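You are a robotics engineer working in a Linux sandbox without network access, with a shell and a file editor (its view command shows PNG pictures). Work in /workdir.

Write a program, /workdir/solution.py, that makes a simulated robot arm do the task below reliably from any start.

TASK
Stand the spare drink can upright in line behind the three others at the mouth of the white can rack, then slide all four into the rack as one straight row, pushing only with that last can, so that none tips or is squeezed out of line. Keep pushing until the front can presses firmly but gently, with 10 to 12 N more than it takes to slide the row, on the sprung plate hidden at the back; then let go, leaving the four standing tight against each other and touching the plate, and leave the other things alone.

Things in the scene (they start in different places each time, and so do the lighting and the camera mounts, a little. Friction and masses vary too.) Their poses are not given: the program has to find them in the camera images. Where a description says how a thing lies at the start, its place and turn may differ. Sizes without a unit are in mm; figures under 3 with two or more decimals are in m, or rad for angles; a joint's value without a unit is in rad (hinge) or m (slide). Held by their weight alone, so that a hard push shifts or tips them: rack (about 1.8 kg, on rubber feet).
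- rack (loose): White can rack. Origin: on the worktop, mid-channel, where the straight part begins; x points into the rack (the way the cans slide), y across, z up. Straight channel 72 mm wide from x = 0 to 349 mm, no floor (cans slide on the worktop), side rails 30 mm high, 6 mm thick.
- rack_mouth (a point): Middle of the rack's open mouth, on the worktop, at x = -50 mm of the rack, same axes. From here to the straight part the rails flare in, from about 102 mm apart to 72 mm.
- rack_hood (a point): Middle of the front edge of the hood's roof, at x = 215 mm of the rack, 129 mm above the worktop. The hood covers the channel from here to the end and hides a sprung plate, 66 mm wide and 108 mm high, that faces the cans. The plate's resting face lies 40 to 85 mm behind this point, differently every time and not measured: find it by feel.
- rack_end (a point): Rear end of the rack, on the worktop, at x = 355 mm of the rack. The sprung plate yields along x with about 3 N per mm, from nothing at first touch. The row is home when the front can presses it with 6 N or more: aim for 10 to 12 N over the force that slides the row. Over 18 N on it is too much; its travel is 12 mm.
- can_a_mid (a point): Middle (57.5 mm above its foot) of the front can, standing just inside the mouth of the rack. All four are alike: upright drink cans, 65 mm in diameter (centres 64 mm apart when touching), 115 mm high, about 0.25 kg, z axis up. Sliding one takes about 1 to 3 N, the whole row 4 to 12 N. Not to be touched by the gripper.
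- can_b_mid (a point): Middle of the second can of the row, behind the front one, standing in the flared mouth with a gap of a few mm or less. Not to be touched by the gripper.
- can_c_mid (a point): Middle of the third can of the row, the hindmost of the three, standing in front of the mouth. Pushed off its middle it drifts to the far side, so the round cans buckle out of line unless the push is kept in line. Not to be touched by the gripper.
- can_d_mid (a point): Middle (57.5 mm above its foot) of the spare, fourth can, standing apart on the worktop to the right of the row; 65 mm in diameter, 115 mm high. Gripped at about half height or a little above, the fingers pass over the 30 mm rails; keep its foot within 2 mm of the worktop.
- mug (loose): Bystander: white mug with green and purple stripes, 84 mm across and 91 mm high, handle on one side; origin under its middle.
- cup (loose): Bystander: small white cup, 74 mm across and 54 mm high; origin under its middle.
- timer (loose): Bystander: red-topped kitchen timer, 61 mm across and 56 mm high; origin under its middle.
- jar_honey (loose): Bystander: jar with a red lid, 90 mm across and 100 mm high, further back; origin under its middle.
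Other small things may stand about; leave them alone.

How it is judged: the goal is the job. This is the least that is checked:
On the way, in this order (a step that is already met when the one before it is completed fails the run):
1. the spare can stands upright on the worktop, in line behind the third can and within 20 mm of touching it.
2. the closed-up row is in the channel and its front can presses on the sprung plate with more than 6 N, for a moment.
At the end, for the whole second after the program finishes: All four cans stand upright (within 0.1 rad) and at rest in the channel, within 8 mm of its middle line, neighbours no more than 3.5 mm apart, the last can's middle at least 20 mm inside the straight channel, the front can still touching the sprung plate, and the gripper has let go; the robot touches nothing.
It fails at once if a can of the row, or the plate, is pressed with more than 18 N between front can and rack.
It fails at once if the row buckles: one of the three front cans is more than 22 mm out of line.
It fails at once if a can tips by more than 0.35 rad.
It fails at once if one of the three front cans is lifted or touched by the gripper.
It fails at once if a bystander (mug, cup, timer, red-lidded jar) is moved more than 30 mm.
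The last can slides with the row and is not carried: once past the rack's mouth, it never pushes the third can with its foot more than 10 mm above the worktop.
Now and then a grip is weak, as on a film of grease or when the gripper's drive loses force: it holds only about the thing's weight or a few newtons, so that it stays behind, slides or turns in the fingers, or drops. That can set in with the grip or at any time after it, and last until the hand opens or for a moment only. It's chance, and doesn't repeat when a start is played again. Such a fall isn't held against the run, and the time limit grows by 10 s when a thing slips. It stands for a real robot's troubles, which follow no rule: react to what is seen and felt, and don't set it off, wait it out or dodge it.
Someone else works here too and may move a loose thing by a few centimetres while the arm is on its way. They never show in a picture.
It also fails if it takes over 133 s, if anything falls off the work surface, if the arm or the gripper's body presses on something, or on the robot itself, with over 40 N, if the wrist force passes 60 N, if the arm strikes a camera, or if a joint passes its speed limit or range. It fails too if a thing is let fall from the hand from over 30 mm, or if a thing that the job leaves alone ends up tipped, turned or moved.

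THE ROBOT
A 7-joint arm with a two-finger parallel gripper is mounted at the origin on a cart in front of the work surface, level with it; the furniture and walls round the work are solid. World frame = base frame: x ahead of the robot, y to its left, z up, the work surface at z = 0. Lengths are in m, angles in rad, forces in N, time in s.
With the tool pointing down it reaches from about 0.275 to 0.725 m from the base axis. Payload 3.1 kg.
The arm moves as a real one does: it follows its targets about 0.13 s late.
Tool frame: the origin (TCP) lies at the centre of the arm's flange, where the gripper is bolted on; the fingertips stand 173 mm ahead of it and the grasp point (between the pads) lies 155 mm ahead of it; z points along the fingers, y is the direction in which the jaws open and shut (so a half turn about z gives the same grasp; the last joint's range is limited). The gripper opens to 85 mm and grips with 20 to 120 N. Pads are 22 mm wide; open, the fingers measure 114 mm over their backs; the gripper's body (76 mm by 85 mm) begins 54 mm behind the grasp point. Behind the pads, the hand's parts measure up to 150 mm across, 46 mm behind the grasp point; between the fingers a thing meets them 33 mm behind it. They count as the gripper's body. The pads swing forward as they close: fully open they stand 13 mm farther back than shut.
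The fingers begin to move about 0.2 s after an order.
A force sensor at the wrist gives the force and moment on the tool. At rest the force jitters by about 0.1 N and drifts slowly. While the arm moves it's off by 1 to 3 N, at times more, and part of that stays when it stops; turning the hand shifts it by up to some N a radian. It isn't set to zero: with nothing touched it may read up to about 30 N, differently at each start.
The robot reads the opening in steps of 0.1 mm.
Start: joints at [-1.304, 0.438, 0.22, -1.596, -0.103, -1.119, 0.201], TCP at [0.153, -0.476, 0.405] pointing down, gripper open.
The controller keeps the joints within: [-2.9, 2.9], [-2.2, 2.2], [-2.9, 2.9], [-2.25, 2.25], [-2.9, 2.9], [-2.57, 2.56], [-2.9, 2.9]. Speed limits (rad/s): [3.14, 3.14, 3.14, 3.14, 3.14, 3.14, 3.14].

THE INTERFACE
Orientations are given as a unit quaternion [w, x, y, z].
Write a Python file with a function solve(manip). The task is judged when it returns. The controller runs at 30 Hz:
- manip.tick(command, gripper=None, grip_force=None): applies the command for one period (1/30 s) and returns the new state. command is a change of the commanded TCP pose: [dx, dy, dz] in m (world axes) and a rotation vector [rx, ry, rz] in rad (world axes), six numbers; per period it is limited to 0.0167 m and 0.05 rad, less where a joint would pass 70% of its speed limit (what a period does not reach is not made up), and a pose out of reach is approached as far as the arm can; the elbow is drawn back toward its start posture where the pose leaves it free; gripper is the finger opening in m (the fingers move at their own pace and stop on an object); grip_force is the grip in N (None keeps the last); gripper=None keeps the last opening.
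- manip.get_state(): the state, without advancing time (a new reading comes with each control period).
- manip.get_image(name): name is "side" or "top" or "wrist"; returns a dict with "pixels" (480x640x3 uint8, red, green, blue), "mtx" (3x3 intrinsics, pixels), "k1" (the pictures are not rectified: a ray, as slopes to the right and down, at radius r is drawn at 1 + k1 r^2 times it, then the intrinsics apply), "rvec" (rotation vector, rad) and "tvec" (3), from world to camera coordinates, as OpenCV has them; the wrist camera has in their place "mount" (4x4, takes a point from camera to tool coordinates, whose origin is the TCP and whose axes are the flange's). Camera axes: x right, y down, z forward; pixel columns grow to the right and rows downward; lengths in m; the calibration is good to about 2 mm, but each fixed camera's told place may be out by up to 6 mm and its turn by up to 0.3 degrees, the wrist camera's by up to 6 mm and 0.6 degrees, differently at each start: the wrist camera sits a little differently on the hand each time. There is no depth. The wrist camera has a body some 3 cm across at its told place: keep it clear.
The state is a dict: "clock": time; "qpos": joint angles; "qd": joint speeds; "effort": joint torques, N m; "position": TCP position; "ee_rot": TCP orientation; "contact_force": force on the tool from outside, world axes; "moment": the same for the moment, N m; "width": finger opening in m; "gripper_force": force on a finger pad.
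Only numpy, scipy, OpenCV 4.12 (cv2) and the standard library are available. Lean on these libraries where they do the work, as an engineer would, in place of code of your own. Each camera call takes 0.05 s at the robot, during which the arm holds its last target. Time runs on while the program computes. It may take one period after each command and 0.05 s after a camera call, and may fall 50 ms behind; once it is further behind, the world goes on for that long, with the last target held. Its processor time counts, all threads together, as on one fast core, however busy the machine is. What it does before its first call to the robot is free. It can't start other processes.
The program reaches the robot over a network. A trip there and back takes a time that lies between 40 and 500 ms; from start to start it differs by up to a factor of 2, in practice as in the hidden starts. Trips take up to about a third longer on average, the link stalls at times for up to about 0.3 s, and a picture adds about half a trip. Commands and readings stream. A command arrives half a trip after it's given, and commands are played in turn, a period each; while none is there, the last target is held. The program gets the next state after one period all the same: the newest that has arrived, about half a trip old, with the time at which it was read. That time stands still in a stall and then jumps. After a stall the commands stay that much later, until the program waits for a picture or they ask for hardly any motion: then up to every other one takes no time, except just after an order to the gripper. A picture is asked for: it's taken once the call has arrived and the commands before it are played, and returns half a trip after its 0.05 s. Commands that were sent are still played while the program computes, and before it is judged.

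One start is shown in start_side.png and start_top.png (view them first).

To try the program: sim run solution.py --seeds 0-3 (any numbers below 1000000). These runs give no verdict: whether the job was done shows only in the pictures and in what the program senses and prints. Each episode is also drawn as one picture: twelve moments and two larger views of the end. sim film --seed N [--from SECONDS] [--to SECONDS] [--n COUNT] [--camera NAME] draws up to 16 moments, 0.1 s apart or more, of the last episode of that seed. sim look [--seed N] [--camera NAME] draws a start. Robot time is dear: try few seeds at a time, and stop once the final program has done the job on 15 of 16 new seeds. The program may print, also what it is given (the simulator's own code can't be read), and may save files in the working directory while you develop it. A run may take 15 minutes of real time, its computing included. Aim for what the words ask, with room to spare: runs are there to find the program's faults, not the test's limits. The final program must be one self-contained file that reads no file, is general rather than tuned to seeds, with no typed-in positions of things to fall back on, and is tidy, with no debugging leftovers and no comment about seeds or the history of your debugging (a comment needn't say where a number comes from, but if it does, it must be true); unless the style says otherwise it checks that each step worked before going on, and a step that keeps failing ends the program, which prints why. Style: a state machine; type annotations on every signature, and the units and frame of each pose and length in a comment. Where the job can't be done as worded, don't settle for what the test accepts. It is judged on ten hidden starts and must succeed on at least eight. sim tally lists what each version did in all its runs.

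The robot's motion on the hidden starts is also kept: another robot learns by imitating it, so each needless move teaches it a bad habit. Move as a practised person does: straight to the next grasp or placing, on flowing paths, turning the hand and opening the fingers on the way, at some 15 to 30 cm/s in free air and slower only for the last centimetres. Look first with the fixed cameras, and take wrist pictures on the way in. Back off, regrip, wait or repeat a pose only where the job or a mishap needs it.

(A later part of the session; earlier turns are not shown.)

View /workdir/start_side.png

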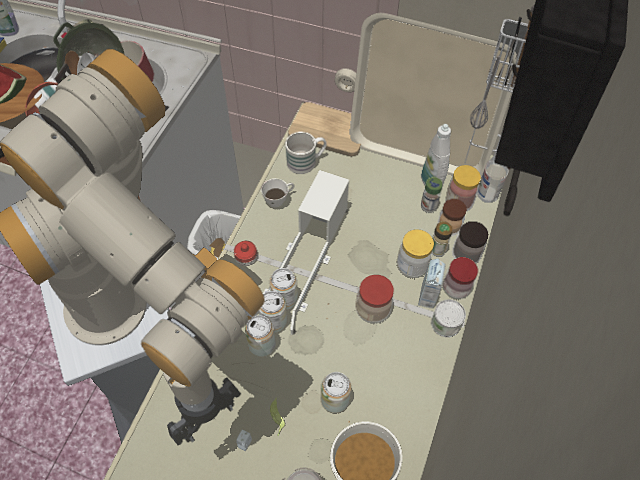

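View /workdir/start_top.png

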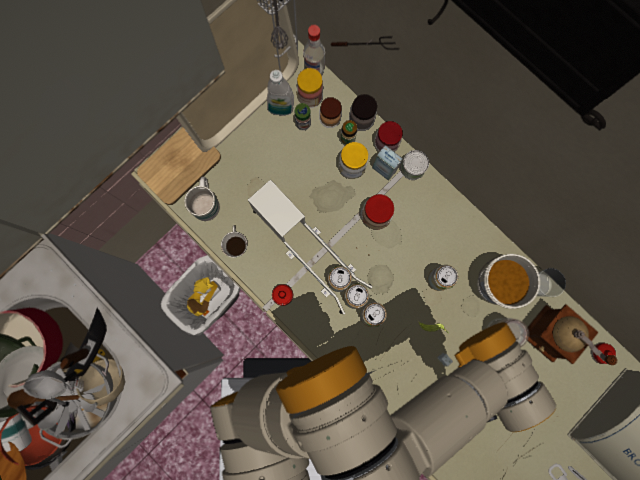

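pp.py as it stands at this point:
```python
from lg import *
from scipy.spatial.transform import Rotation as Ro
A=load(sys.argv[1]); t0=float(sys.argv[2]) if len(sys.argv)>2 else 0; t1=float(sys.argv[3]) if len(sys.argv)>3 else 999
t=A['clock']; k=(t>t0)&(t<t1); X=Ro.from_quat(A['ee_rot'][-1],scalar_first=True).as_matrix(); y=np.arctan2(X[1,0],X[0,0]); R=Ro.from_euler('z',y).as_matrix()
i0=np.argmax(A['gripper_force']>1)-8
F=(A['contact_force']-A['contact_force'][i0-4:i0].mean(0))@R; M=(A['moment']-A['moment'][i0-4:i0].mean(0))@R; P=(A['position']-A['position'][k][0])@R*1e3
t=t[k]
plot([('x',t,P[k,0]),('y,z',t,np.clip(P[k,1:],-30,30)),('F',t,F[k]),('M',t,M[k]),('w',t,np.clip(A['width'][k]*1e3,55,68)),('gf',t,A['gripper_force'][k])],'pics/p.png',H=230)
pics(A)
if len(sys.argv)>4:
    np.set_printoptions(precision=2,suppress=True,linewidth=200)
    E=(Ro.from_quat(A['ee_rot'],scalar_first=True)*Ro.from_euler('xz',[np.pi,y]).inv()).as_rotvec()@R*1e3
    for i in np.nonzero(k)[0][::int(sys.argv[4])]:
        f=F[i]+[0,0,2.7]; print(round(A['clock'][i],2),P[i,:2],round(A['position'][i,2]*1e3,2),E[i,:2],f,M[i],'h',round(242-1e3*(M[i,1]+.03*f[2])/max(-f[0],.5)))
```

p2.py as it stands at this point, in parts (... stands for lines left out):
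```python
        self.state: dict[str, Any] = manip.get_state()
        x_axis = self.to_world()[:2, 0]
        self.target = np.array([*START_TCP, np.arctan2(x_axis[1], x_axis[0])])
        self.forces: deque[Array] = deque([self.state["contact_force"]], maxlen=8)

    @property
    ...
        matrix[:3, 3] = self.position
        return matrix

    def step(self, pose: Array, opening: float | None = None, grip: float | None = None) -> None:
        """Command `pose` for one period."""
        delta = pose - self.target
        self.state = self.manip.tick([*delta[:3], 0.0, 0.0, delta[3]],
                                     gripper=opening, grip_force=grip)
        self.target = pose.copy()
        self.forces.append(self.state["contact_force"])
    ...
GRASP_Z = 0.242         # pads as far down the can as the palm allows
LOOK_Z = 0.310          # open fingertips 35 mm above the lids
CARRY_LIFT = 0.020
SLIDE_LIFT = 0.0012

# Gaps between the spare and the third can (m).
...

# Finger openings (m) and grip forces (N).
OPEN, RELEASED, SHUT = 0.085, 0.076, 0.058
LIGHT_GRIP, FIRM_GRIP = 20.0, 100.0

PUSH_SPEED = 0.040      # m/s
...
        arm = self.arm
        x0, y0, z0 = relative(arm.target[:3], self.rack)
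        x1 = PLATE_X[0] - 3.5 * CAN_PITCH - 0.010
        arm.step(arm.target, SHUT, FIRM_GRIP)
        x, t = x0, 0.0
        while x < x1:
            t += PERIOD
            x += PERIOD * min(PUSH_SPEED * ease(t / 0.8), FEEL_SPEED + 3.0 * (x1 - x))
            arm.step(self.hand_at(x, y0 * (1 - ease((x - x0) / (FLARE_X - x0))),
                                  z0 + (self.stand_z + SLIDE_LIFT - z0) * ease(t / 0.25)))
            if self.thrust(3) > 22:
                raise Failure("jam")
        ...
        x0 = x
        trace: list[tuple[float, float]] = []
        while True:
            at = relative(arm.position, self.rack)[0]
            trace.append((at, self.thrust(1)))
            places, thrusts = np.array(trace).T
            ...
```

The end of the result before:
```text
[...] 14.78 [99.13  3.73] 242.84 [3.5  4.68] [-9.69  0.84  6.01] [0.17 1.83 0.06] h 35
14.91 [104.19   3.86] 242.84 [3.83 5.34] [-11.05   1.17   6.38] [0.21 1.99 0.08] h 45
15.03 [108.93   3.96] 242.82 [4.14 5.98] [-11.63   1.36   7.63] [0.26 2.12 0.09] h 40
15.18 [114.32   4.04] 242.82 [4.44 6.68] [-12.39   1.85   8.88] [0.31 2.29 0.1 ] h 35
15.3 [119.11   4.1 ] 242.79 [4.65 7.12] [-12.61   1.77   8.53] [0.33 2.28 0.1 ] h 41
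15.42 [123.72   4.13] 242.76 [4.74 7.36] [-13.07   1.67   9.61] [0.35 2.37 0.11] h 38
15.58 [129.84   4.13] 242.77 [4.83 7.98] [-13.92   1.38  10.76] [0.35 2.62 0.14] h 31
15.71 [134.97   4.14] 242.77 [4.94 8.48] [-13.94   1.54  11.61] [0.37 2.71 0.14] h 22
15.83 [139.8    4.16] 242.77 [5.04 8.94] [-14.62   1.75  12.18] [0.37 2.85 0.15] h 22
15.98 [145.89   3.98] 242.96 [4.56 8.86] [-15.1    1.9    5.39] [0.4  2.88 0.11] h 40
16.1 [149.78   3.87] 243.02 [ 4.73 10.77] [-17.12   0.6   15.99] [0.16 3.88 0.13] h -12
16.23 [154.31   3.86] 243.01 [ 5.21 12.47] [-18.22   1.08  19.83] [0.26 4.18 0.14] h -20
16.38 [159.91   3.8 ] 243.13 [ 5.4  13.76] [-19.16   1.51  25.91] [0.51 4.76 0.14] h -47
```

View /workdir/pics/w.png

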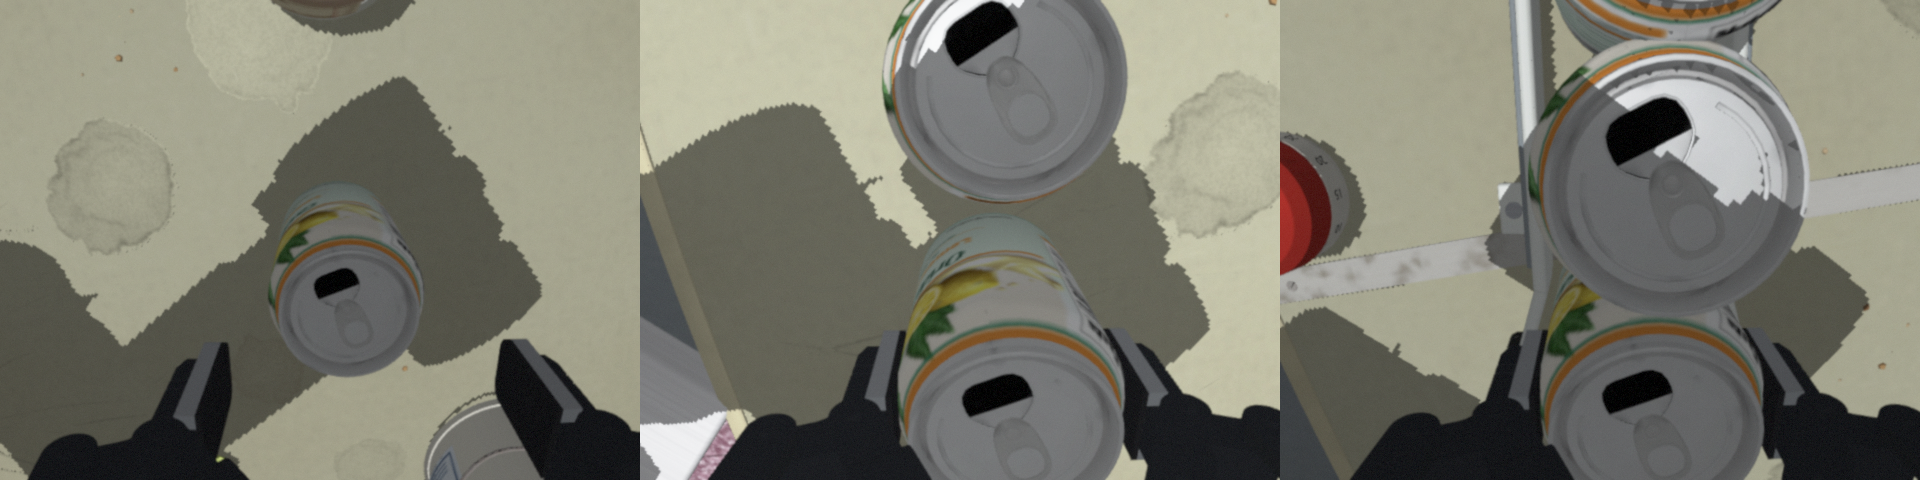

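```bash
cd /workdir; python3 - <<'E'
s=open('p2.py').read()
s=s.replace('''        self.forces: deque''','''        self.lean = 0.0
        self.forces: deque''')
s=s.replace('''def step(self, pose: Array, opening: float | None = None, grip: float | None = None) -> None:''','''def step(self, pose: Array, opening: float | None = None, grip: float | None = None, lean: float | None = None) -> None:''')
s=s.replace('''        self.state = self.manip.tick([*delta[:3], 0.0, 0.0, delta[3]],
''','''        dl = 0 if lean is None else lean - self.lean
        self.lean += dl
        c, s = np.cos(pose[3]), np.sin(pose[3])
        delta[:2] -= 0.22 * dl * np.array([c, s])
        self.state = self.manip.tick([*delta[:3], dl * s, -dl * c, delta[3]],
''')
s=s.replace("        arm.step(arm.target, SHUT, FIRM_GRIP)\n","")
s=s.replace("* ease(t / 0.25)))","* ease(t / 0.25)), SHUT, FIRM_GRIP if t > 0.3 else LIGHT_GRIP, LEAN * ease((t - 0.2) / 0.6))")
s=s.replace("SLIDE_LIFT = 0.0012","SLIDE_LIFT = 0.0022\nLEAN = 0.0").replace("20.0, 100.0","20.0, 120.0")
s=s.replace("at = relative(arm.position, self.rack)[0]","at = relative(arm.position, self.rack)[0] + 0.22 * arm.lean")
open('p2.py','w').write(s)
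E
cat p1.py p2.py logwrap.py > dev.py; sim run dev.py --seeds 0-0 | tail -12; sed -i 's/^LEAN = 0.0/LEAN = 0.035/; s/^SLIDE_LIFT = 0.0022/SLIDE_LIFT = 0.0028/' dev.py;  sim run dev.py --seeds 0-0 | tail -12
python3 pp.py 2 11 99 8; cp pics/p.png pics/p2.png; python3 pp.py 3 11 99 8
```

View /workdir/pics/p2.png

View /workdir/pics/p.png

```text
       grip 0.063376 22.595038415165618 0.2422137068315236 1.409792239445121
      6.11 s  CARRY
       carry 0.0 0.2591105092851782 2.1592542440431517
      8.48 s  STAND
       lid [-2.724 -2.344 -7.627] 0.4722222222222222
       lid [-3.195 -1.665  0.   ] 0.3333333333333333
       touch 0.03583834921200291 -0.21471861614205667
     11.22 s  PUSH
     16.77 s  PRESS
    log 2
seed 0 drawn, picture: /workdir/pics/film_11_0.png
1 run
       grip 0.063376 22.667178969131783 0.24218058586153005 1.6813243310578319
      6.22 s  CARRY
       carry 0.0 0.25928969553480286 2.160747462790024
      8.58 s  STAND
       lid [-2.705 -2.368 -7.606] 0.4722222222222222
       lid [-3.253 -1.638  0.   ] 0.3333333333333333
       touch 0.02901947014841144 -0.2409956178335282
     11.23 s  PUSH
     16.78 s  PRESS
    log 3
seed 0 drawn, picture: /workdir/pics/film_12_0.png
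1 run
11.03 [0. 0.] 242.73 [-0.78 -0.41] [-0.07 -0.06  0.08] [ 0.01 -0.01  0.  ] h 248
11.33 [-0.09  0.03] 242.19 [-0.15  0.29] [0.02 0.63 8.77] [ 0.36 -0.02 -0.01] h -248
11.58 [-0.1   0.05] 242.16 [-0.35  0.19] [-0.06  1.29 11.09] [ 0.62  0.02 -0.01] h -468
11.86 [-0.03  0.1 ] 242.21 [-0.59 -0.29] [-0.68  2.13  7.53] [0.76 0.16 0.02] h -321
12.13 [ 2.29 -0.26] 243.1 [-1.14 -1.02] [ 0.17 -0.27 -0.51] [-0.02 -0.03  0.  ] h 327
12.38 [ 9.37 -0.21] 244.84 [-2.52 -1.25] [-1.92 -0.06  1.76] [-0.01  0.52  0.02] h -54
12.65 [17.67  0.55] 244.59 [1.33 3.37] [-10.23   1.02   7.1 ] [0.21 1.93 0.08] h 32
12.92 [28.73  0.89] 244.43 [2.   3.46] [-9.23  1.4   6.44] [0.39 1.69 0.1 ] h 38
13.18 [38.11  1.28] 244.34 [3.05 4.97] [-14.07   1.64   7.76] [0.32 2.65 0.13] h 37
13.47 [49.03  1.69] 244.27 [3.45 5.87] [-9.22  2.19  4.84] [0.41 1.72 0.11] h 40
13.73 [59.64  1.75] 244.3 [2.61 5.7 ] [-9.85  2.06  4.39] [0.43 1.82 0.1 ] h 44
14.0 [70.02  1.83] 244.34 [1.9  5.25] [-8.22  1.75  3.01] [0.35 1.55 0.08] h 42
14.25 [80.32  2.03] 244.3 [1.7  3.86] [-7.37  0.55  2.47] [0.17 1.4  0.05] h 43
14.52 [91.09  2.48] 244.24 [2.79 3.49] [-8.46  0.75  4.68] [0.17 1.61 0.06] h 35
14.79 [101.28   2.63] 244.23 [3.28 4.75] [-10.13   0.99   6.24] [0.24 1.87 0.09] h 39
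15.05 [111.12   2.71] 244.21 [3.87 5.97] [-12.07   1.39   8.3 ] [0.33 2.15 0.11] h 43
15.31 [120.97   2.71] 244.19 [4.39 7.18] [-13.56   1.99   8.88] [0.4  2.39 0.11] h 46
15.59 [132.24   2.66] 244.12 [4.51 7.5 ] [-13.49   1.54  10.09] [0.42 2.44 0.12] h 39
15.85 [142.57   2.61] 244.05 [4.51 7.6 ] [-13.04   1.84   9.57] [0.41 2.37 0.12] h 38
16.12 [154.11   2.51] 243.93 [4.04 6.49] [-10.99   1.17   7.58] [0.29 2.06 0.1 ] h 34
16.4 [164.54   2.43] 243.91 [4.46 7.97] [-13.45   1.52   9.81] [0.34 2.35 0.11] h 46
16.67 [175.23   2.36] 243.82 [4.42 8.03] [-12.66   1.53   9.66] [0.32 2.28 0.11] h 39
16.93 [184.62   2.31] 243.76 [4.39 8.05] [-12.16   0.83   8.86] [0.3  2.22 0.09] h 38
17.18 [190.49   2.28] 243.7 [4.33 8.02] [-12.29   1.35   9.05] [0.28 2.2  0.1 ] h 41
17.45 [192.83   2.31] 243.67 [4.24 7.88] [-12.23   0.94   8.84] [0.24 2.2  0.1 ] h 41
17.73 [193.79   2.58] 243.6 [4.04 7.49] [-10.98   0.52   7.67] [0.11 1.98 0.07] h 41
17.99 [194.07   2.64] 243.56 [3.83 8.06] [-12.49   0.59   8.83] [0.12 2.23 0.07] h 43
18.25 [194.88   2.89] 243.47 [3.73 7.66] [-12.33  -0.     8.53] [0.02 2.23 0.06] h 41
18.52 [195.73   3.16] 243.35 [3.7  7.12] [-11.32  -0.19   7.98] [-0.01  2.06  0.05] h 39
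18.79 [196.26   3.33] 243.32 [3.53 7.23] [-11.92  -0.12   8.41] [0.03 2.17 0.06] h 39
19.06 [197.11   3.73] 243.21 [3.93 7.01] [-10.   -0.3   6.8] [-0.03  1.8   0.05] h 42
19.33 [197.55   3.99] 243.18 [4.3  7.62] [-10.43  -0.16   6.91] [-0.    1.88  0.06] h 42
19.6 [199.39   4.14] 243.25 [4.04 5.05] [-5.83  0.27  1.51] [0.08 1.17 0.05] h 33
19.86 [201.4    4.07] 243.41 [2.64 2.99] [-4.34  0.05 -1.8 ] [0.05 0.87 0.02] h 54
20.13 [202.68   3.  ] 243.8 [0.9  1.09] [-4.98  0.76 -1.81] [0.2  1.09 0.05] h 34
20.39 [204.65   2.28] 244.11 [ 0.16 -0.07] [-3.95  0.75 -2.27] [0.19 0.97 0.04] h 14
20.66 [206.21   1.71] 244.1 [0.09 0.11] [-4.07  0.66 -2.47] [0.18 1.   0.04] h 15
20.92 [207.75   1.18] 244.12 [0.02 0.08] [-4.28  0.84 -2.51] [0.18 1.01 0.04] h 23
21.19 [210.33   1.57] 244.12 [ 0.04 -0.  ] [-3.97  0.65 -2.19] [0.2  0.99 0.04] h 8
21.46 [212.89   2.15] 244.12 [0.01 0.03] [-4.02  0.91 -2.44] [0.18 1.   0.04] h 12
21.73 [214.54   2.2 ] 244.13 [-0.03  0.05] [-3.91  0.75 -2.48] [0.18 0.99 0.04] h 8
22.0 [215.62   2.18] 244.14 [-0.01  0.22] [-4.07  0.85 -2.17] [0.17 1.   0.04] h 13
22.26 [217.35   2.21] 244.13 [-0.04  0.04] [-4.01  0.64 -2.32] [0.15 0.98 0.03] h 16
22.53 [218.81   2.21] 244.14 [-0.08 -0.06] [-3.71  0.51 -2.46] [0.12 0.94 0.03] h 9
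22.8 [220.48   2.2 ] 244.15 [-0.12 -0.18] [-3.53  0.48 -2.6 ] [0.1  0.91 0.03] h 5
23.07 [222.12   2.21] 244.13 [-0.07 -0.07] [-3.8   0.43 -2.19] [0.09 0.91 0.03] h 21
23.33 [223.22   2.19] 244.14 [0.   0.22] [-3.76  0.44 -2.41] [0.1  0.93 0.03] h 14
23.58 [224.98   2.21] 244.14 [-0.06  0.02] [-3.57  0.28 -2.35] [0.08 0.9  0.03] h 11
23.87 [226.38   2.22] 244.13 [-0.03  0.03] [-3.76  0.39 -2.32] [0.07 0.9  0.03] h 22
24.13 [228.17   2.22] 244.14 [-0.06 -0.09] [-3.51  0.29 -2.42] [0.07 0.88 0.02] h 12
24.39 [229.44   2.22] 244.13 [0.01 0.12] [-3.76  0.32 -2.26] [0.08 0.89 0.03] h 22
24.66 [230.7    2.21] 244.14 [0.02 0.22] [-3.8   0.55 -2.17] [0.08 0.91 0.03] h 18
24.93 [232.57   2.23] 244.12 [-0.02  0.02] [-3.71  0.51 -2.34] [0.08 0.89 0.03] h 20
25.2 [233.8    2.22] 244.13 [-0.01  0.05] [-3.73  0.3  -2.31] [0.09 0.89 0.03] h 21
25.45 [235.39   2.22] 244.13 [-0.01  0.05] [-3.7   0.35 -2.37] [0.08 0.89 0.03] h 22
25.73 [236.76   2.22] 244.13 [0.03 0.19] [-3.98  0.49 -2.02] [0.09 0.91 0.03] h 28
25.99 [238.05   2.21] 244.14 [0.   0.13] [-3.96  0.38 -2.11] [0.08 0.9  0.03] h 30
26.27 [239.92   2.24] 244.12 [-0.03 -0.08] [-3.73  0.28 -2.39] [0.08 0.89 0.03] h 24
26.52 [241.05   2.22] 244.13 [-0.01  0.04] [-3.78  0.47 -2.36] [0.08 0.9  0.03] h 23
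26.78 [242.47   2.23] 244.09 [0.2  0.68] [-4.95  0.21 -2.26] [0.09 1.09 0.04] h 36
26.92 [242.96   2.22] 244.02 [0.44 1.4 ] [-5.94  0.41 -2.16] [0.09 1.28 0.04] h 37
27.32 [243.87   2.15] 243.93 [0.97 3.27] [-8.15  0.58 -1.32] [0.11 1.69 0.07] h 39
27.6 [244.16   2.07] 243.91 [1.16 3.95] [-9.08  0.71 -0.88] [0.14 1.85 0.06] h 41
27.85 [244.35   2.1 ] 243.89 [1.26 4.42] [-9.69  0.76 -0.64] [0.13 1.93 0.06] h 45
28.12 [244.44   2.15] 243.9 [1.25 4.61] [-9.87  0.69 -0.57] [0.13 2.   0.07] h 41
28.39 [244.54   2.18] 243.89 [1.22 4.66] [-10.02   0.63  -0.55] [0.12 2.02 0.07] h 42
28.42 [244.56   2.21] 243.89 [1.24 4.67] [-10.12   0.79  -0.28] [0.12 2.01 0.06] h 44
28.93 [244.6    2.23] 243.88 [1.19 4.86] [-10.56   0.65  -0.2 ] [0.12 2.12 0.07] h 42
29.18 [244.71   2.27] 243.87 [1.16 4.86] [-10.73   0.54  -0.13] [0.12 2.16 0.06] h 41
29.45 [244.77   2.29] 243.86 [1.1  4.92] [-10.86   0.68  -0.1 ] [0.12 2.18 0.07] h 42
29.72 [244.83   2.33] 243.86 [1.1  4.97] [-11.1    0.63   0.03] [0.11 2.23 0.07] h 41
29.99 [244.86   2.35] 243.85 [1.08 5.06] [-11.38   0.7    0.15] [0.11 2.29 0.07] h 41
30.15 [244.86   2.35] 243.85 [1.06 5.12] [-11.67   0.6    0.3 ] [0.12 2.31 0.08] h 43
30.53 [244.96   2.38] 243.84 [1.05 5.04] [-11.41   0.54   0.29] [0.11 2.29 0.07] h 40
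30.8 [244.98   2.4 ] 243.84 [1.03 5.12] [-11.73   0.59   0.19] [0.11 2.34 0.07] h 42
31.07 [244.99   2.41] 243.84 [1.01 5.2 ] [-11.85   0.56   0.45] [0.11 2.37 0.08] h 41
31.32 [245.01   2.42] 243.84 [0.99 5.24] [-12.05   0.61   0.49] [0.12 2.4  0.07] h 42
31.6 [245.03   2.42] 243.83 [0.98 5.28] [-12.23   0.54   0.53] [0.12 2.42 0.08] h 43
31.86 [245.11   2.46] 243.83 [1.01 5.13] [-11.88   0.59   0.54] [0.12 2.38 0.08] h 40
32.12 [245.11   2.46] 243.82 [1.01 5.13] [-11.85   0.66   0.39] [0.12 2.37 0.07] h 41
32.39 [245.12   2.46] 243.83 [1.   5.13] [-11.8    0.61   0.49] [0.11 2.37 0.07] h 40
32.65 [245.11   2.46] 243.83 [1.01 5.13] [-11.86   0.5    0.45] [0.12 2.37 0.08] h 41
32.93 [245.11   2.46] 243.83 [1.01 5.14] [-11.88   0.51   0.54] [0.12 2.38 0.08] h 40
33.2 [245.11   2.46] 243.83 [1.01 5.14] [-11.92   0.53   0.47] [0.12 2.37 0.08] h 42
33.45 [245.18   2.55] 243.8 [1.23 5.18] [-12.54   0.71   0.99] [0.11 2.51 0.08] h 39
33.72 [245.21   2.48] 243.83 [0.85 5.27] [-12.23   0.65   0.68] [0.12 2.44 0.07] h 41
33.98 [245.21   2.49] 243.83 [0.86 5.3 ] [-12.18   0.62   0.61] [0.12 2.45 0.07] h 40
34.27 [245.21   2.48] 243.82 [0.86 5.3 ] [-12.17   0.59   0.6 ] [0.12 2.45 0.08] h 40
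34.52 [245.21   2.48] 243.82 [0.87 5.3 ] [-12.22   0.57   0.59] [0.13 2.44 0.07] h 41
34.79 [245.21   2.48] 243.82 [0.86 5.3 ] [-12.19   0.7    0.57] [0.12 2.44 0.08] h 40
35.06 [245.21   2.48] 243.83 [0.85 5.28] [-12.26   0.58   0.63] [0.12 2.45 0.08] h 41
35.33 [245.21   2.49] 243.82 [0.86 5.3 ] [-12.3    0.67   0.58] [0.12 2.45 0.08] h 42
35.59 [245.21   2.49] 243.82 [0.87 5.3 ] [-12.3    0.59   0.58] [0.13 2.45 0.08] h 41
35.86 [245.2    2.49] 243.82 [0.87 5.31] [-12.29   0.58   0.59] [0.12 2.44 0.07] h 42
36.13 [245.21   2.48] 243.83 [0.85 5.3 ] [-12.3    0.57   0.58] [0.13 2.45 0.08] h 41
36.39 [245.2    2.48] 243.82 [0.87 5.32] [-12.26   0.54   0.61] [0.12 2.45 0.08] h 41
36.67 [245.21   2.49] 243.82 [0.87 5.31] [-12.3    0.63   0.52] [0.12 2.45 0.08] h 42
36.93 [245.21   2.48] 243.82 [0.87 5.31] [-12.22   0.74   0.44] [0.12 2.44 0.07] h 41
37.2 [245.2    2.49] 243.82 [0.87 5.32] [-12.32   0.56   0.56] [0.13 2.44 0.08] h 42
37.46 [245.21   2.48] 243.83 [0.85 5.3 ] [-12.28   0.61   0.69] [0.13 2.45 0.07] h 41
37.72 [245.26   2.63] 243.8 [1.28 5.62] [-12.54   0.42   0.92] [0.1  2.48 0.09] h 42
38.0 [245.26   2.63] 243.81 [1.28 5.61] [-12.49   0.48   0.96] [0.1  2.48 0.07] h 41
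38.26 [245.26   2.63] 243.81 [1.28 5.6 ] [-12.47   0.58   0.88] [0.09 2.47 0.08] h 42
38.5 [245.26   2.63] 243.81 [1.28 5.6 ] [-12.48   0.43   0.95] [0.09 2.47 0.07] h 42
38.8 [245.27   2.62] 243.81 [1.27 5.59] [-12.47   0.49   0.94] [0.1  2.47 0.08] h 41
39.07 [245.27   2.62] 243.81 [1.26 5.58] [-12.45   0.45   0.96] [0.09 2.48 0.08] h 41
39.32 [245.26   2.63] 243.8 [1.29 5.61] [-12.53   0.51   0.97] [0.09 2.47 0.08] h 42
39.58 [245.26   2.62] 243.81 [1.27 5.59] [-12.54   0.54   0.97] [0.1  2.48 0.08] h 42
39.86 [245.26   2.63] 243.81 [1.27 5.6 ] [-12.48   0.52   0.94] [0.1  2.48 0.07] h 41
40.13 [245.26   2.62] 243.81 [1.27 5.6 ] [-12.43   0.5    0.82] [0.09 2.47 0.08] h 41
40.39 [245.26   2.63] 243.81 [1.28 5.59] [-12.5    0.53   0.88] [0.1  2.47 0.08] h 42
40.66 [245.27   2.63] 243.81 [1.27 5.59] [-12.42   0.38   0.97] [0.1  2.48 0.08] h 40
40.91 [245.26   2.63] 243.81 [1.28 5.61] [-12.48   0.49   0.86] [0.09 2.47 0.08] h 42
41.19 [245.26   2.63] 243.81 [1.28 5.6 ] [-12.49   0.47   0.88] [0.09 2.48 0.07] h 42
41.47 [245.27   2.62] 243.81 [1.27 5.58] [-12.42   0.49   0.98] [0.1  2.48 0.08] h 40
41.73 [245.26   2.63] 243.8 [1.28 5.6 ] [-12.52   0.59   0.94] [0.11 2.47 0.07] h 42
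42.0 [245.26   2.62] 243.81 [1.27 5.59] [-12.45   0.54   1.02] [0.1  2.47 0.07] h 41
42.27 [245.26   2.63] 243.8 [1.29 5.61] [-12.42   0.52   0.96] [0.1  2.48 0.07] h 40
42.53 [245.26   2.62] 243.81 [1.26 5.59] [-12.51   0.54   0.86] [0.1  2.47 0.08] h 42
42.78 [245.26   2.62] 243.81 [1.28 5.61] [-12.45   0.52   0.92] [0.09 2.48 0.08] h 41
43.05 [245.26   2.63] 243.81 [1.28 5.59] [-12.46   0.5    0.86] [0.1  2.47 0.07] h 42
43.33 [245.26   2.62] 243.81 [1.28 5.6 ] [-12.45   0.51   0.98] [0.1  2.47 0.08] h 41
43.59 [245.26   2.63] 243.8 [1.29 5.61] [-12.49   0.61   0.84] [0.1  2.47 0.08] h 42
43.86 [245.26   2.62] 243.81 [1.27 5.6 ] [-12.47   0.61   0.91] [0.09 2.48 0.08] h 41
44.12 [245.26   2.63] 243.81 [1.28 5.59] [-12.5    0.47   0.88] [0.1  2.48 0.08] h 42
44.39 [245.27   2.63] 243.81 [1.26 5.6 ] [-12.46   0.49   0.81] [0.1  2.47 0.07] h 42
44.65 [245.26   2.62] 243.81 [1.26 5.59] [-12.56   0.44   0.87] [0.09 2.47 0.08] h 43
44.92 [245.26   2.63] 243.81 [1.27 5.59] [-12.46   0.51   0.92] [0.09 2.48 0.08] h 41
45.2 [245.27   2.63] 243.81 [1.27 5.59] [-12.51   0.44   0.88] [0.09 2.48 0.08] h 42
45.46 [245.26   2.63] 243.81 [1.27 5.6 ] [-12.52   0.59   0.91] [0.09 2.47 0.08] h 42
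45.71 [245.27   2.63] 243.81 [1.27 5.59] [-12.57   0.57   0.96] [0.09 2.48 0.08] h 42
45.98 [245.26   2.62] 243.81 [1.27 5.59] [-12.53   0.52   0.94] [0.1  2.48 0.07] h 42
46.27 [245.26   2.63] 243.8 [1.29 5.6 ] [-12.55   0.48   0.91] [0.09 2.48 0.08] h 42
46.53 [245.27   2.63] 243.81 [1.27 5.59] [-12.62   0.5    0.9 ] [0.1  2.48 0.07] h 43
46.79 [245.26   2.63] 243.81 [1.27 5.6 ] [-12.42   0.61   0.96] [0.1  2.48 0.07] h 40
47.06 [245.26   2.62] 243.81 [1.27 5.58] [-12.48   0.6    0.85] [0.1  2.48 0.08] h 41
47.33 [245.26   2.63] 243.81 [1.28 5.6 ] [-12.55   0.5    0.95] [0.09 2.47 0.07] h 43
47.59 [245.26   2.62] 243.81 [1.27 5.59] [-12.53   0.5    0.98] [0.09 2.48 0.08] h 42
47.87 [245.26   2.63] 243.81 [1.28 5.6 ] [-12.53   0.48   0.87] [0.09 2.47 0.07] h 43
48.12 [245.27   2.62] 243.82 [1.26 5.57] [-12.5    0.52   0.96] [0.1  2.47 0.07] h 42
48.38 [245.26   2.63] 243.81 [1.27 5.6 ] [-12.55   0.51   0.94] [0.09 2.48 0.07] h 42
48.66 [245.26   2.62] 243.81 [1.27 5.6 ] [-12.5    0.54   0.95] [0.1  2.48 0.08] h 41
48.92 [245.26   2.63] 243.81 [1.27 5.59] [-12.51   0.51   0.97] [0.1  2.47 0.08] h 42
49.19 [245.26   2.63] 243.81 [1.27 5.6 ] [-12.49   0.57   0.87] [0.09 2.47 0.08] h 42
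49.46 [245.26   2.63] 243.81 [1.28 5.6 ] [-12.47   0.48   0.88] [0.1  2.48 0.07] h 41
49.72 [245.26   2.63] 243.81 [1.28 5.6 ] [-12.48   0.5    0.91] [0.09 2.48 0.08] h 41
50.0 [245.26   2.62] 243.81 [1.27 5.6 ] [-12.5    0.48   0.9 ] [0.09 2.48 0.08] h 41
50.26 [245.26   2.62] 243.81 [1.27 5.6 ] [-12.45   0.57   0.97] [0.1  2.47 0.08] h 41
50.53 [245.26   2.62] 243.81 [1.27 5.6 ] [-12.48   0.55   0.84] [0.1  2.47 0.08] h 42
50.73 [245.26   2.62] 243.81 [1.27 5.6 ] [-12.56   0.57   0.91] [0.1  2.48 0.07] h 42
51.06 [245.26   2.63] 243.81 [1.27 5.59] [-12.5    0.47   0.86] [0.09 2.47 0.08] h 42
51.32 [245.26   2.62] 243.81 [1.27 5.59] [-12.52   0.55   0.96] [0.1  2.48 0.08] h 42
51.59 [245.26   2.63] 243.81 [1.27 5.6 ] [-12.37   0.44   0.9 ] [0.1  2.48 0.08] h 40
51.87 [245.26   2.63] 243.8 [1.27 5.6 ] [-12.47   0.48   0.9 ] [0.1  2.48 0.08] h 41
52.12 [245.26   2.62] 243.81 [1.27 5.6 ] [-12.46   0.52   0.95] [0.09 2.47 0.08] h 42
52.39 [245.26   2.63] 243.81 [1.27 5.6 ] [-12.47   0.46   0.94] [0.1  2.48 0.07] h 41
52.67 [245.27   2.63] 243.81 [1.28 5.59] [-12.47   0.56   0.86] [0.1  2.48 0.08] h 41
52.92 [245.26   2.62] 243.81 [1.27 5.6 ] [-12.51   0.43   0.93] [0.09 2.47 0.08] h 42
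53.2 [245.26   2.63] 243.81 [1.28 5.61] [-12.53   0.45   0.82] [0.1  2.48 0.08] h 42
53.46 [245.26   2.63] 243.81 [1.28 5.6 ] [-12.43   0.44   1.01] [0.09 2.47 0.08] h 41
53.73 [245.26   2.63] 243.81 [1.28 5.6 ] [-12.45   0.41   0.85] [0.09 2.48 0.08] h 41
53.98 [245.27   2.63] 243.81 [1.27 5.58] [-12.57   0.56   0.99] [0.09 2.47 0.08] h 43
54.27 [245.26   2.63] 243.81 [1.27 5.59] [-12.51   0.37   0.94] [0.09 2.48 0.07] h 42
54.5 [245.26   2.62] 243.81 [1.27 5.59] [-12.35   0.51   0.82] [0.09 2.47 0.08] h 40
54.79 [245.26   2.63] 243.81 [1.28 5.61] [-12.47   0.42   0.85] [0.09 2.47 0.08] h 42
55.07 [245.26   2.63] 243.8 [1.28 5.6 ] [-12.52   0.46   0.91] [0.1  2.47 0.07] h 42
< truncated lines 191-519 >
55.04 [237.92   1.95] 244.72 [ -0.37 -27.44] [-17.94   1.84  12.86] [0.47 4.22 0.13] h -15
55.31 [237.92   1.95] 244.72 [ -0.37 -27.43] [-17.85   1.85  12.83] [0.46 4.22 0.12] h -16
55.58 [237.92   1.95] 244.72 [ -0.37 -27.44] [-17.93   1.78  12.82] [0.46 4.22 0.12] h -15
55.83 [237.92   1.94] 244.72 [ -0.37 -27.44] [-17.87   1.94  12.75] [0.47 4.21 0.13] h -15
56.09 [237.92   1.94] 244.72 [ -0.38 -27.45] [-17.99   1.85  12.83] [0.47 4.21 0.12] h -14
56.36 [237.92   1.94] 244.72 [ -0.38 -27.43] [-17.86   1.86  12.87] [0.46 4.21 0.13] h -16
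56.64 [237.92   1.95] 244.71 [ -0.37 -27.42] [-17.82   1.76  12.86] [0.46 4.21 0.13] h -16
56.89 [237.92   1.95] 244.72 [ -0.37 -27.43] [-17.98   1.98  12.83] [0.47 4.22 0.13] h -14
57.17 [237.93   1.95] 244.72 [ -0.36 -27.44] [-17.88   1.79  12.78] [0.47 4.21 0.12] h -15
57.43 [237.92   1.95] 244.72 [ -0.37 -27.44] [-17.85   1.98  12.82] [0.47 4.22 0.13] h -16
57.7 [237.92   1.94] 244.72 [ -0.38 -27.44] [-17.93   1.97  12.92] [0.46 4.21 0.13] h -15
57.96 [237.92   1.94] 244.72 [ -0.38 -27.44] [-17.98   1.92  12.84] [0.47 4.22 0.13] h -14
58.23 [237.93   1.95] 244.72 [ -0.38 -27.44] [-17.84   1.77  12.78] [0.46 4.21 0.12] h -16
58.49 [237.92   1.95] 244.72 [ -0.37 -27.43] [-17.9    1.92  12.88] [0.46 4.21 0.13] h -15
58.77 [237.92   1.94] 244.71 [ -0.37 -27.43] [-17.85   1.91  12.87] [0.46 4.21 0.12] h -16
59.02 [237.92   1.95] 244.72 [ -0.37 -27.43] [-17.96   1.94  12.91] [0.47 4.21 0.13] h -14
59.29 [237.92   1.94] 244.72 [ -0.38 -27.43] [-17.92   2.01  12.9 ] [0.47 4.22 0.12] h -15
59.54 [237.92   1.95] 244.72 [ -0.37 -27.44] [-17.95   1.92  12.91] [0.48 4.22 0.13] h -15
59.83 [237.92   1.94] 244.72 [ -0.37 -27.44] [-17.88   1.85  12.86] [0.47 4.21 0.13] h -15
60.1 [237.92   1.94] 244.72 [ -0.38 -27.44] [-17.93   1.87  12.94] [0.46 4.21 0.13] h -15
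60.37 [237.92   1.95] 244.72 [ -0.37 -27.43] [-17.81   1.97  12.86] [0.46 4.22 0.13] h -16
60.62 [237.92   1.95] 244.72 [ -0.37 -27.44] [-17.8    1.85  12.88] [0.47 4.21 0.12] h -16
60.9 [237.92   1.95] 244.72 [ -0.38 -27.44] [-17.8    1.92  12.86] [0.47 4.21 0.13] h -17
61.18 [237.92   1.95] 244.72 [ -0.37 -27.44] [-17.84   1.82  12.88] [0.47 4.22 0.13] h -16
61.44 [237.92   1.95] 244.72 [ -0.38 -27.44] [-17.79   1.8   12.82] [0.46 4.21 0.13] h -17
61.71 [237.92   1.95] 244.72 [ -0.37 -27.44] [-17.91   1.8   12.87] [0.47 4.21 0.13] h -15
61.97 [237.92   1.94] 244.72 [ -0.38 -27.43] [-17.85   1.86  12.83] [0.47 4.22 0.13] h -16
62.23 [237.92   1.94] 244.72 [ -0.37 -27.44] [-17.85   1.86  12.91] [0.46 4.21 0.13] h -16
62.48 [237.92   1.94] 244.72 [ -0.38 -27.45] [-18.04   1.78  12.86] [0.47 4.21 0.12] h -13
62.76 [237.92   1.95] 244.72 [ -0.38 -27.44] [-17.92   1.9   12.81] [0.47 4.21 0.12] h -14
63.03 [237.93   1.94] 244.73 [ -0.39 -27.46] [-17.89   1.87  12.89] [0.47 4.22 0.13] h -15
63.3 [237.92   1.94] 244.72 [ -0.39 -27.45] [-17.8    1.86  12.86] [0.47 4.22 0.13] h -17
63.57 [237.93   1.94] 244.72 [ -0.38 -27.45] [-17.89   1.82  12.91] [0.47 4.21 0.13] h -15
63.83 [237.92   1.95] 244.72 [ -0.37 -27.43] [-17.82   1.97  12.94] [0.47 4.22 0.13] h -17
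64.1 [237.92   1.95] 244.71 [ -0.36 -27.43] [-17.83   1.99  12.79] [0.46 4.21 0.13] h -16
64.37 [237.92   1.94] 244.72 [ -0.38 -27.43] [-17.91   1.96  12.91] [0.47 4.21 0.13] h -15
64.64 [237.92   1.94] 244.72 [ -0.38 -27.43] [-17.94   1.81  12.89] [0.47 4.21 0.13] h -14
64.9 [237.92   1.95] 244.72 [ -0.38 -27.44] [-17.83   1.85  12.94] [0.47 4.22 0.12] h -16
65.17 [237.92   1.94] 244.73 [ -0.38 -27.44] [-17.87   1.93  12.91] [0.47 4.21 0.12] h -15
65.42 [237.91   1.95] 244.71 [ -0.36 -27.42] [-17.95   1.91  12.86] [0.47 4.21 0.13] h -14
65.57 [237.92   1.94] 244.72 [ -0.38 -27.45] [-17.91   1.91  12.97] [0.47 4.21 0.12] h -15
65.97 [237.92   1.95] 244.72 [ -0.37 -27.43] [-17.92   1.93  12.94] [0.47 4.22 0.13] h -15
66.24 [237.92   1.95] 244.72 [ -0.37 -27.44] [-17.91   1.92  12.96] [0.47 4.21 0.12] h -15
66.5 [237.92   1.94] 244.72 [ -0.37 -27.43] [-17.91   1.74  12.89] [0.46 4.22 0.14] h -15
66.77 [237.92   1.94] 244.72 [ -0.37 -27.43] [-17.88   1.84  12.98] [0.47 4.21 0.12] h -15
67.03 [237.92   1.94] 244.72 [ -0.37 -27.44] [-17.85   1.82  12.95] [0.47 4.21 0.13] h -15
67.28 [237.92   1.95] 244.72 [ -0.37 -27.44] [-17.93   1.9   12.85] [0.47 4.21 0.13] h -15
67.58 [237.92   1.95] 244.72 [ -0.37 -27.44] [-17.9    1.82  12.98] [0.47 4.22 0.13] h -16
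67.84 [237.93   1.95] 244.72 [ -0.38 -27.45] [-17.89   1.86  12.96] [0.46 4.21 0.13] h -15
68.1 [237.92   1.94] 244.72 [ -0.37 -27.43] [-17.93   1.92  12.87] [0.47 4.21 0.13] h -14
68.38 [237.92   1.94] 244.72 [ -0.38 -27.44] [-17.93   1.84  12.91] [0.47 4.22 0.12] h -15
68.63 [237.92   1.94] 244.72 [ -0.38 -27.44] [-17.96   1.72  12.9 ] [0.47 4.21 0.12] h -14
68.89 [237.92   1.94] 244.72 [ -0.38 -27.44] [-17.98   1.9   12.91] [0.47 4.21 0.13] h -14
69.18 [237.92   1.95] 244.72 [ -0.36 -27.43] [-17.97   1.83  12.94] [0.46 4.21 0.13] h -14
69.44 [237.92   1.94] 244.72 [ -0.38 -27.43] [-17.98   1.78  12.89] [0.47 4.21 0.13] h -14
69.7 [237.93   1.94] 244.72 [ -0.38 -27.46] [-17.84   1.82  12.84] [0.48 4.22 0.13] h -16
69.97 [237.92   1.95] 244.72 [ -0.38 -27.43] [-17.86   1.93  12.95] [0.47 4.22 0.13] h -16
70.22 [237.92   1.94] 244.72 [ -0.38 -27.43] [-17.85   1.83  12.93] [0.46 4.22 0.13] h -16
70.51 [237.92   1.94] 244.72 [ -0.38 -27.44] [-17.89   1.86  12.93] [0.47 4.21 0.12] h -15
70.78 [237.92   1.95] 244.72 [ -0.37 -27.44] [-17.99   1.87  12.93] [0.47 4.21 0.12] h -14
71.03 [237.92   1.95] 244.72 [ -0.37 -27.44] [-17.91   1.79  12.88] [0.46 4.21 0.12] h -15
71.31 [237.92   1.95] 244.72 [ -0.37 -27.44] [-17.89   1.93  12.99] [0.46 4.21 0.13] h -15
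71.56 [237.92   1.94] 244.72 [ -0.38 -27.45] [-17.88   1.95  12.96] [0.47 4.21 0.13] h -15
71.83 [237.92   1.94] 244.72 [ -0.39 -27.45] [-17.95   1.85  12.93] [0.47 4.22 0.13] h -15
72.1 [237.92   1.95] 244.72 [ -0.38 -27.45] [-17.92   1.81  12.91] [0.47 4.21 0.13] h -15
72.37 [237.92   1.95] 244.72 [ -0.38 -27.44] [-17.95   1.82  12.91] [0.48 4.21 0.13] h -14
72.62 [237.92   1.94] 244.72 [ -0.38 -27.45] [-17.94   1.86  13.  ] [0.47 4.22 0.13] h -15
72.9 [237.92   1.95] 244.72 [ -0.38 -27.44] [-17.82   1.88  12.94] [0.47 4.21 0.12] h -16
73.16 [237.92   1.94] 244.72 [ -0.38 -27.44] [-17.84   1.9   12.96] [0.47 4.21 0.13] h -16
73.43 [237.92   1.94] 244.72 [ -0.37 -27.43] [-17.91   1.81  12.82] [0.47 4.21 0.12] h -15
73.71 [237.92   1.95] 244.72 [ -0.38 -27.44] [-17.93   1.72  13.06] [0.47 4.22 0.13] h -15
73.95 [237.92   1.95] 244.72 [ -0.37 -27.44] [-17.83   1.85  12.97] [0.46 4.22 0.13] h -17
74.22 [237.92   1.95] 244.71 [ -0.36 -27.43] [-17.83   1.86  12.94] [0.48 4.22 0.13] h -16
74.38 [237.93   1.94] 244.72 [ -0.39 -27.45] [-17.94   1.77  12.98] [0.47 4.21 0.13] h -14
74.77 [237.91   1.94] 244.72 [ -0.38 -27.43] [-17.9    1.86  12.98] [0.47 4.21 0.13] h -15
75.03 [237.93   1.95] 244.72 [ -0.37 -27.44] [-17.91   1.85  12.96] [0.47 4.21 0.12] h -15
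75.3 [237.92   1.94] 244.72 [ -0.37 -27.42] [-17.98   1.85  12.96] [0.47 4.21 0.12] h -14
75.58 [237.92   1.94] 244.72 [ -0.37 -27.43] [-17.8    1.8   12.93] [0.47 4.22 0.13] h -17
75.84 [237.92   1.95] 244.72 [ -0.37 -27.45] [-17.92   1.86  12.94] [0.47 4.21 0.13] h -14
76.11 [237.92   1.94] 244.72 [ -0.38 -27.44] [-17.85   1.82  12.96] [0.47 4.22 0.13] h -16
76.37 [237.92   1.95] 244.72 [ -0.36 -27.43] [-17.91   1.83  12.92] [0.47 4.21 0.12] h -15
76.63 [237.92   1.95] 244.72 [ -0.37 -27.43] [-17.88   1.84  12.91] [0.47 4.22 0.12] h -15
76.89 [237.92   1.94] 244.72 [ -0.37 -27.44] [-17.93   1.86  13.05] [0.47 4.21 0.13] h -15
77.17 [237.92   1.94] 244.72 [ -0.38 -27.45] [-17.92   1.87  12.99] [0.47 4.21 0.13] h -15
77.44 [237.92   1.95] 244.72 [ -0.37 -27.44] [-17.85   1.85  12.9 ] [0.46 4.22 0.13] h -16
77.68 [237.92   1.94] 244.72 [ -0.38 -27.45] [-17.91   1.87  12.97] [0.47 4.21 0.12] h -15
77.97 [237.92   1.94] 244.72 [ -0.38 -27.45] [-17.86   1.9   12.94] [0.47 4.21 0.12] h -16
78.23 [237.92   1.95] 244.72 [ -0.37 -27.44] [-17.86   1.88  13.  ] [0.48 4.21 0.12] h -16
78.5 [237.92   1.95] 244.72 [ -0.37 -27.43] [-17.9    1.96  12.9 ] [0.46 4.21 0.13] h -15
78.78 [237.93   1.95] 244.72 [ -0.37 -27.45] [-17.87   1.93  12.9 ] [0.47 4.22 0.13] h -16
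78.88 [237.92   1.94] 244.72 [ -0.38 -27.44] [-17.89   1.86  12.94] [0.47 4.21 0.13] h -15
79.3 [237.92   1.95] 244.72 [ -0.38 -27.44] [-17.85   1.89  12.89] [0.48 4.2  0.13] h -15
79.46 [237.92   1.94] 244.72 [ -0.38 -27.44] [-17.94   1.91  12.98] [0.46 4.22 0.13] h -15
79.83 [237.92   1.94] 244.72 [ -0.38 -27.44] [-17.92   1.84  13.01] [0.47 4.22 0.13] h -15
80.1 [237.92   1.94] 244.72 [ -0.38 -27.45] [-17.93   1.9   13.07] [0.47 4.22 0.13] h -15
80.36 [237.93   1.95] 244.72 [ -0.37 -27.44] [-18.01   1.92  12.9 ] [0.46 4.22 0.13] h -14
80.63 [237.92   1.94] 244.72 [ -0.38 -27.44] [-18.02   1.91  12.92] [0.47 4.22 0.13] h -14
80.91 [237.92   1.95] 244.72 [ -0.38 -27.44] [-17.9    1.82  12.92] [0.47 4.22 0.13] h -15
81.15 [237.92   1.95] 244.72 [ -0.37 -27.43] [-18.     1.84  12.98] [0.47 4.22 0.13] h -14
81.43 [237.93   1.95] 244.72 [ -0.37 -27.44] [-17.92   1.88  12.92] [0.47 4.22 0.13] h -15
81.7 [237.92   1.95] 244.72 [ -0.38 -27.44] [-18.01   1.92  12.99] [0.47 4.21 0.13] h -14
81.98 [237.92   1.94] 244.72 [ -0.38 -27.44] [-18.     1.89  12.95] [0.47 4.22 0.13] h -14
82.22 [237.92   1.94] 244.73 [ -0.39 -27.46] [-17.93   1.93  12.93] [0.47 4.21 0.13] h -14
82.5 [237.93   1.94] 244.72 [ -0.39 -27.45] [-17.91   1.82  12.93] [0.47 4.22 0.13] h -15
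82.77 [237.92   1.95] 244.72 [ -0.38 -27.45] [-17.86   1.91  12.93] [0.47 4.22 0.12] h -16
83.04 [237.92   1.94] 244.72 [ -0.38 -27.45] [-17.95   1.83  12.96] [0.47 4.21 0.13] h -14
83.29 [237.92   1.94] 244.73 [ -0.39 -27.45] [-17.94   1.8   12.96] [0.47 4.22 0.13] h -15
83.57 [237.92   1.94] 244.72 [ -0.38 -27.45] [-17.92   1.81  13.  ] [0.47 4.21 0.12] h -15
83.83 [237.92   1.95] 244.72 [ -0.38 -27.44] [-17.96   1.79  12.89] [0.46 4.22 0.13] h -14
84.1 [237.92   1.94] 244.72 [ -0.37 -27.44] [-17.93   1.83  12.97] [0.48 4.21 0.13] h -15
84.38 [237.92   1.94] 244.72 [ -0.37 -27.43] [-17.9    1.84  12.97] [0.47 4.22 0.13] h -15
84.63 [237.92   1.95] 244.72 [ -0.37 -27.44] [-17.97   1.96  12.9 ] [0.47 4.21 0.12] h -14
84.9 [237.92   1.95] 244.72 [ -0.38 -27.43] [-17.89   1.88  12.96] [0.47 4.21 0.13] h -15
85.18 [237.92   1.95] 244.72 [ -0.37 -27.43] [-17.85   1.8   12.96] [0.47 4.21 0.13] h -15
85.43 [237.92   1.94] 244.72 [ -0.37 -27.44] [-17.86   1.79  12.95] [0.47 4.21 0.13] h -15
85.7 [237.92   1.94] 244.72 [ -0.37 -27.44] [-17.93   1.79  12.94] [0.47 4.22 0.13] h -15
85.97 [237.92   1.95] 244.72 [ -0.36 -27.44] [-17.92   1.91  12.99] [0.47 4.21 0.13] h -15
86.22 [237.92   1.94] 244.72 [ -0.38 -27.45] [-17.85   1.97  12.88] [0.46 4.21 0.13] h -16
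86.51 [237.93   1.95] 244.72 [ -0.37 -27.46] [-17.89   1.83  12.97] [0.47 4.21 0.13] h -15
86.78 [237.92   1.95] 244.72 [ -0.37 -27.45] [-17.92   1.97  12.93] [0.47 4.22 0.13] h -15
87.02 [237.92   1.95] 244.72 [ -0.37 -27.44] [-17.92   1.87  12.94] [0.47 4.22 0.13] h -15
87.3 [237.92   1.95] 244.72 [ -0.38 -27.44] [-17.94   1.86  12.95] [0.46 4.21 0.13] h -15
87.58 [237.93   1.94] 244.73 [ -0.39 -27.45] [-17.98   1.8   12.91] [0.47 4.22 0.12] h -14
87.83 [237.92   1.95] 244.72 [ -0.37 -27.43] [-17.94   1.87  12.99] [0.47 4.22 0.13] h -15
88.08 [237.92   1.94] 244.72 [ -0.38 -27.44] [-17.93   1.83  12.97] [0.47 4.21 0.12] h -15
88.37 [237.93   1.94] 244.72 [ -0.39 -27.45] [-17.92   1.87  12.94] [0.47 4.21 0.13] h -15
88.63 [237.93   1.95] 244.72 [ -0.38 -27.45] [-17.91   1.86  12.94] [0.46 4.22 0.13] h -15
88.9 [237.92   1.95] 244.72 [ -0.37 -27.44] [-17.94   1.85  12.89] [0.47 4.22 0.13] h -14
89.18 [237.92   1.95] 244.72 [ -0.37 -27.44] [-17.76   1.84  12.93] [0.46 4.21 0.13] h -17
89.44 [237.93   1.95] 244.72 [ -0.38 -27.44] [-17.97   1.88  12.9 ] [0.47 4.22 0.13] h -14
89.7 [237.92   1.94] 244.72 [ -0.38 -27.44] [-17.86   1.82  12.94] [0.47 4.22 0.13] h -16
89.98 [237.93   1.95] 244.72 [ -0.37 -27.45] [-17.83   1.86  12.96] [0.47 4.22 0.13] h -16
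90.24 [237.92   1.94] 244.72 [ -0.37 -27.44] [-17.98   1.91  12.78] [0.48 4.21 0.13] h -14
90.51 [237.92   1.94] 244.72 [ -0.37 -27.43] [-17.98   1.87  12.89] [0.47 4.22 0.12] h -14
90.77 [237.92   1.94] 244.72 [ -0.38 -27.45] [-17.92   1.84  12.91] [0.47 4.2  0.13] h -14
91.03 [237.92   1.95] 244.72 [ -0.37 -27.43] [-17.91   1.79  12.83] [0.46 4.2  0.12] h -14
91.3 [237.93   1.95] 244.72 [ -0.37 -27.44] [-17.88   1.88  12.87] [0.47 4.21 0.12] h -15
91.56 [237.92   1.94] 244.72 [ -0.37 -27.44] [-17.95   1.84  12.85] [0.46 4.22 0.12] h -14
91.83 [237.92   1.94] 244.72 [ -0.37 -27.44] [-17.93   1.92  12.94] [0.46 4.22 0.13] h -15
92.1 [237.92   1.95] 244.72 [ -0.38 -27.44] [-18.06   1.91  12.91] [0.47 4.21 0.13] h -13
92.38 [237.92   1.95] 244.72 [ -0.37 -27.43] [-17.99   1.82  12.89] [0.46 4.22 0.12] h -14
92.63 [237.92   1.95] 244.72 [ -0.37 -27.43] [-17.87   1.89  12.82] [0.47 4.21 0.13] h -15
92.9 [237.92   1.94] 244.72 [ -0.38 -27.45] [-17.84   1.9   12.8 ] [0.47 4.21 0.13] h -16
93.17 [237.92   1.94] 244.73 [ -0.39 -27.45] [-17.89   1.93  12.9 ] [0.47 4.21 0.13] h -15
93.43 [237.92   1.95] 244.72 [ -0.37 -27.45] [-17.85   1.86  12.83] [0.47 4.21 0.13] h -15
93.7 [237.92   1.94] 244.72 [ -0.38 -27.44] [-17.9    1.89  12.82] [0.47 4.21 0.13] h -15
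93.98 [237.92   1.94] 244.72 [ -0.38 -27.44] [-17.91   1.95  12.91] [0.47 4.22 0.13] h -15
94.21 [237.93   1.95] 244.72 [ -0.37 -27.44] [-17.85   1.98  12.98] [0.46 4.22 0.13] h -16
94.5 [237.92   1.95] 244.72 [ -0.37 -27.44] [-17.89   1.88  12.88] [0.47 4.21 0.13] h -15
94.78 [237.92   1.94] 244.72 [ -0.38 -27.44] [-17.86   1.88  12.83] [0.48 4.21 0.13] h -15
95.04 [237.92   1.94] 244.72 [ -0.38 -27.44] [-17.84   1.9   12.87] [0.47 4.21 0.13] h -16
95.28 [237.92   1.95] 244.72 [ -0.37 -27.44] [-17.87   1.86  12.9 ] [0.47 4.21 0.12] h -15
95.58 [237.92   1.94] 244.72 [ -0.38 -27.44] [-17.88   1.91  12.82] [0.47 4.21 0.12] h -15
95.81 [237.92   1.94] 244.72 [ -0.39 -27.45] [-17.88   1.92  12.93] [0.46 4.21 0.13] h -15
96.09 [237.93   1.95] 244.72 [ -0.38 -27.44] [-17.86   1.91  12.86] [0.47 4.22 0.13] h -16
96.36 [237.92   1.95] 244.72 [ -0.38 -27.44] [-17.86   1.8   12.83] [0.47 4.22 0.13] h -16
96.63 [237.92   1.95] 244.72 [ -0.37 -27.44] [-17.76   1.92  12.95] [0.47 4.21 0.12] h -17
96.9 [237.92   1.94] 244.72 [ -0.38 -27.43] [-18.     1.86  12.94] [0.47 4.22 0.13] h -14
97.17 [237.92   1.94] 244.72 [ -0.37 -27.44] [-17.87   1.89  12.84] [0.47 4.21 0.14] h -15
97.43 [237.92   1.95] 244.72 [ -0.38 -27.44] [-17.87   1.91  12.87] [0.47 4.22 0.13] h -15
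97.7 [237.93   1.95] 244.72 [ -0.37 -27.45] [-17.9    1.88  12.91] [0.46 4.21 0.13] h -15
97.97 [237.92   1.95] 244.72 [ -0.37 -27.44] [-17.77   1.87  12.81] [0.47 4.22 0.13] h -17
98.24 [237.92   1.95] 244.72 [ -0.37 -27.44] [-17.85   1.85  12.84] [0.47 4.22 0.12] h -16
98.5 [237.92   1.95] 244.72 [ -0.38 -27.44] [-17.87   1.92  12.93] [0.46 4.21 0.12] h -15
98.77 [237.92   1.95] 244.72 [ -0.37 -27.44] [-17.83   1.83  12.89] [0.47 4.22 0.12] h -16
```

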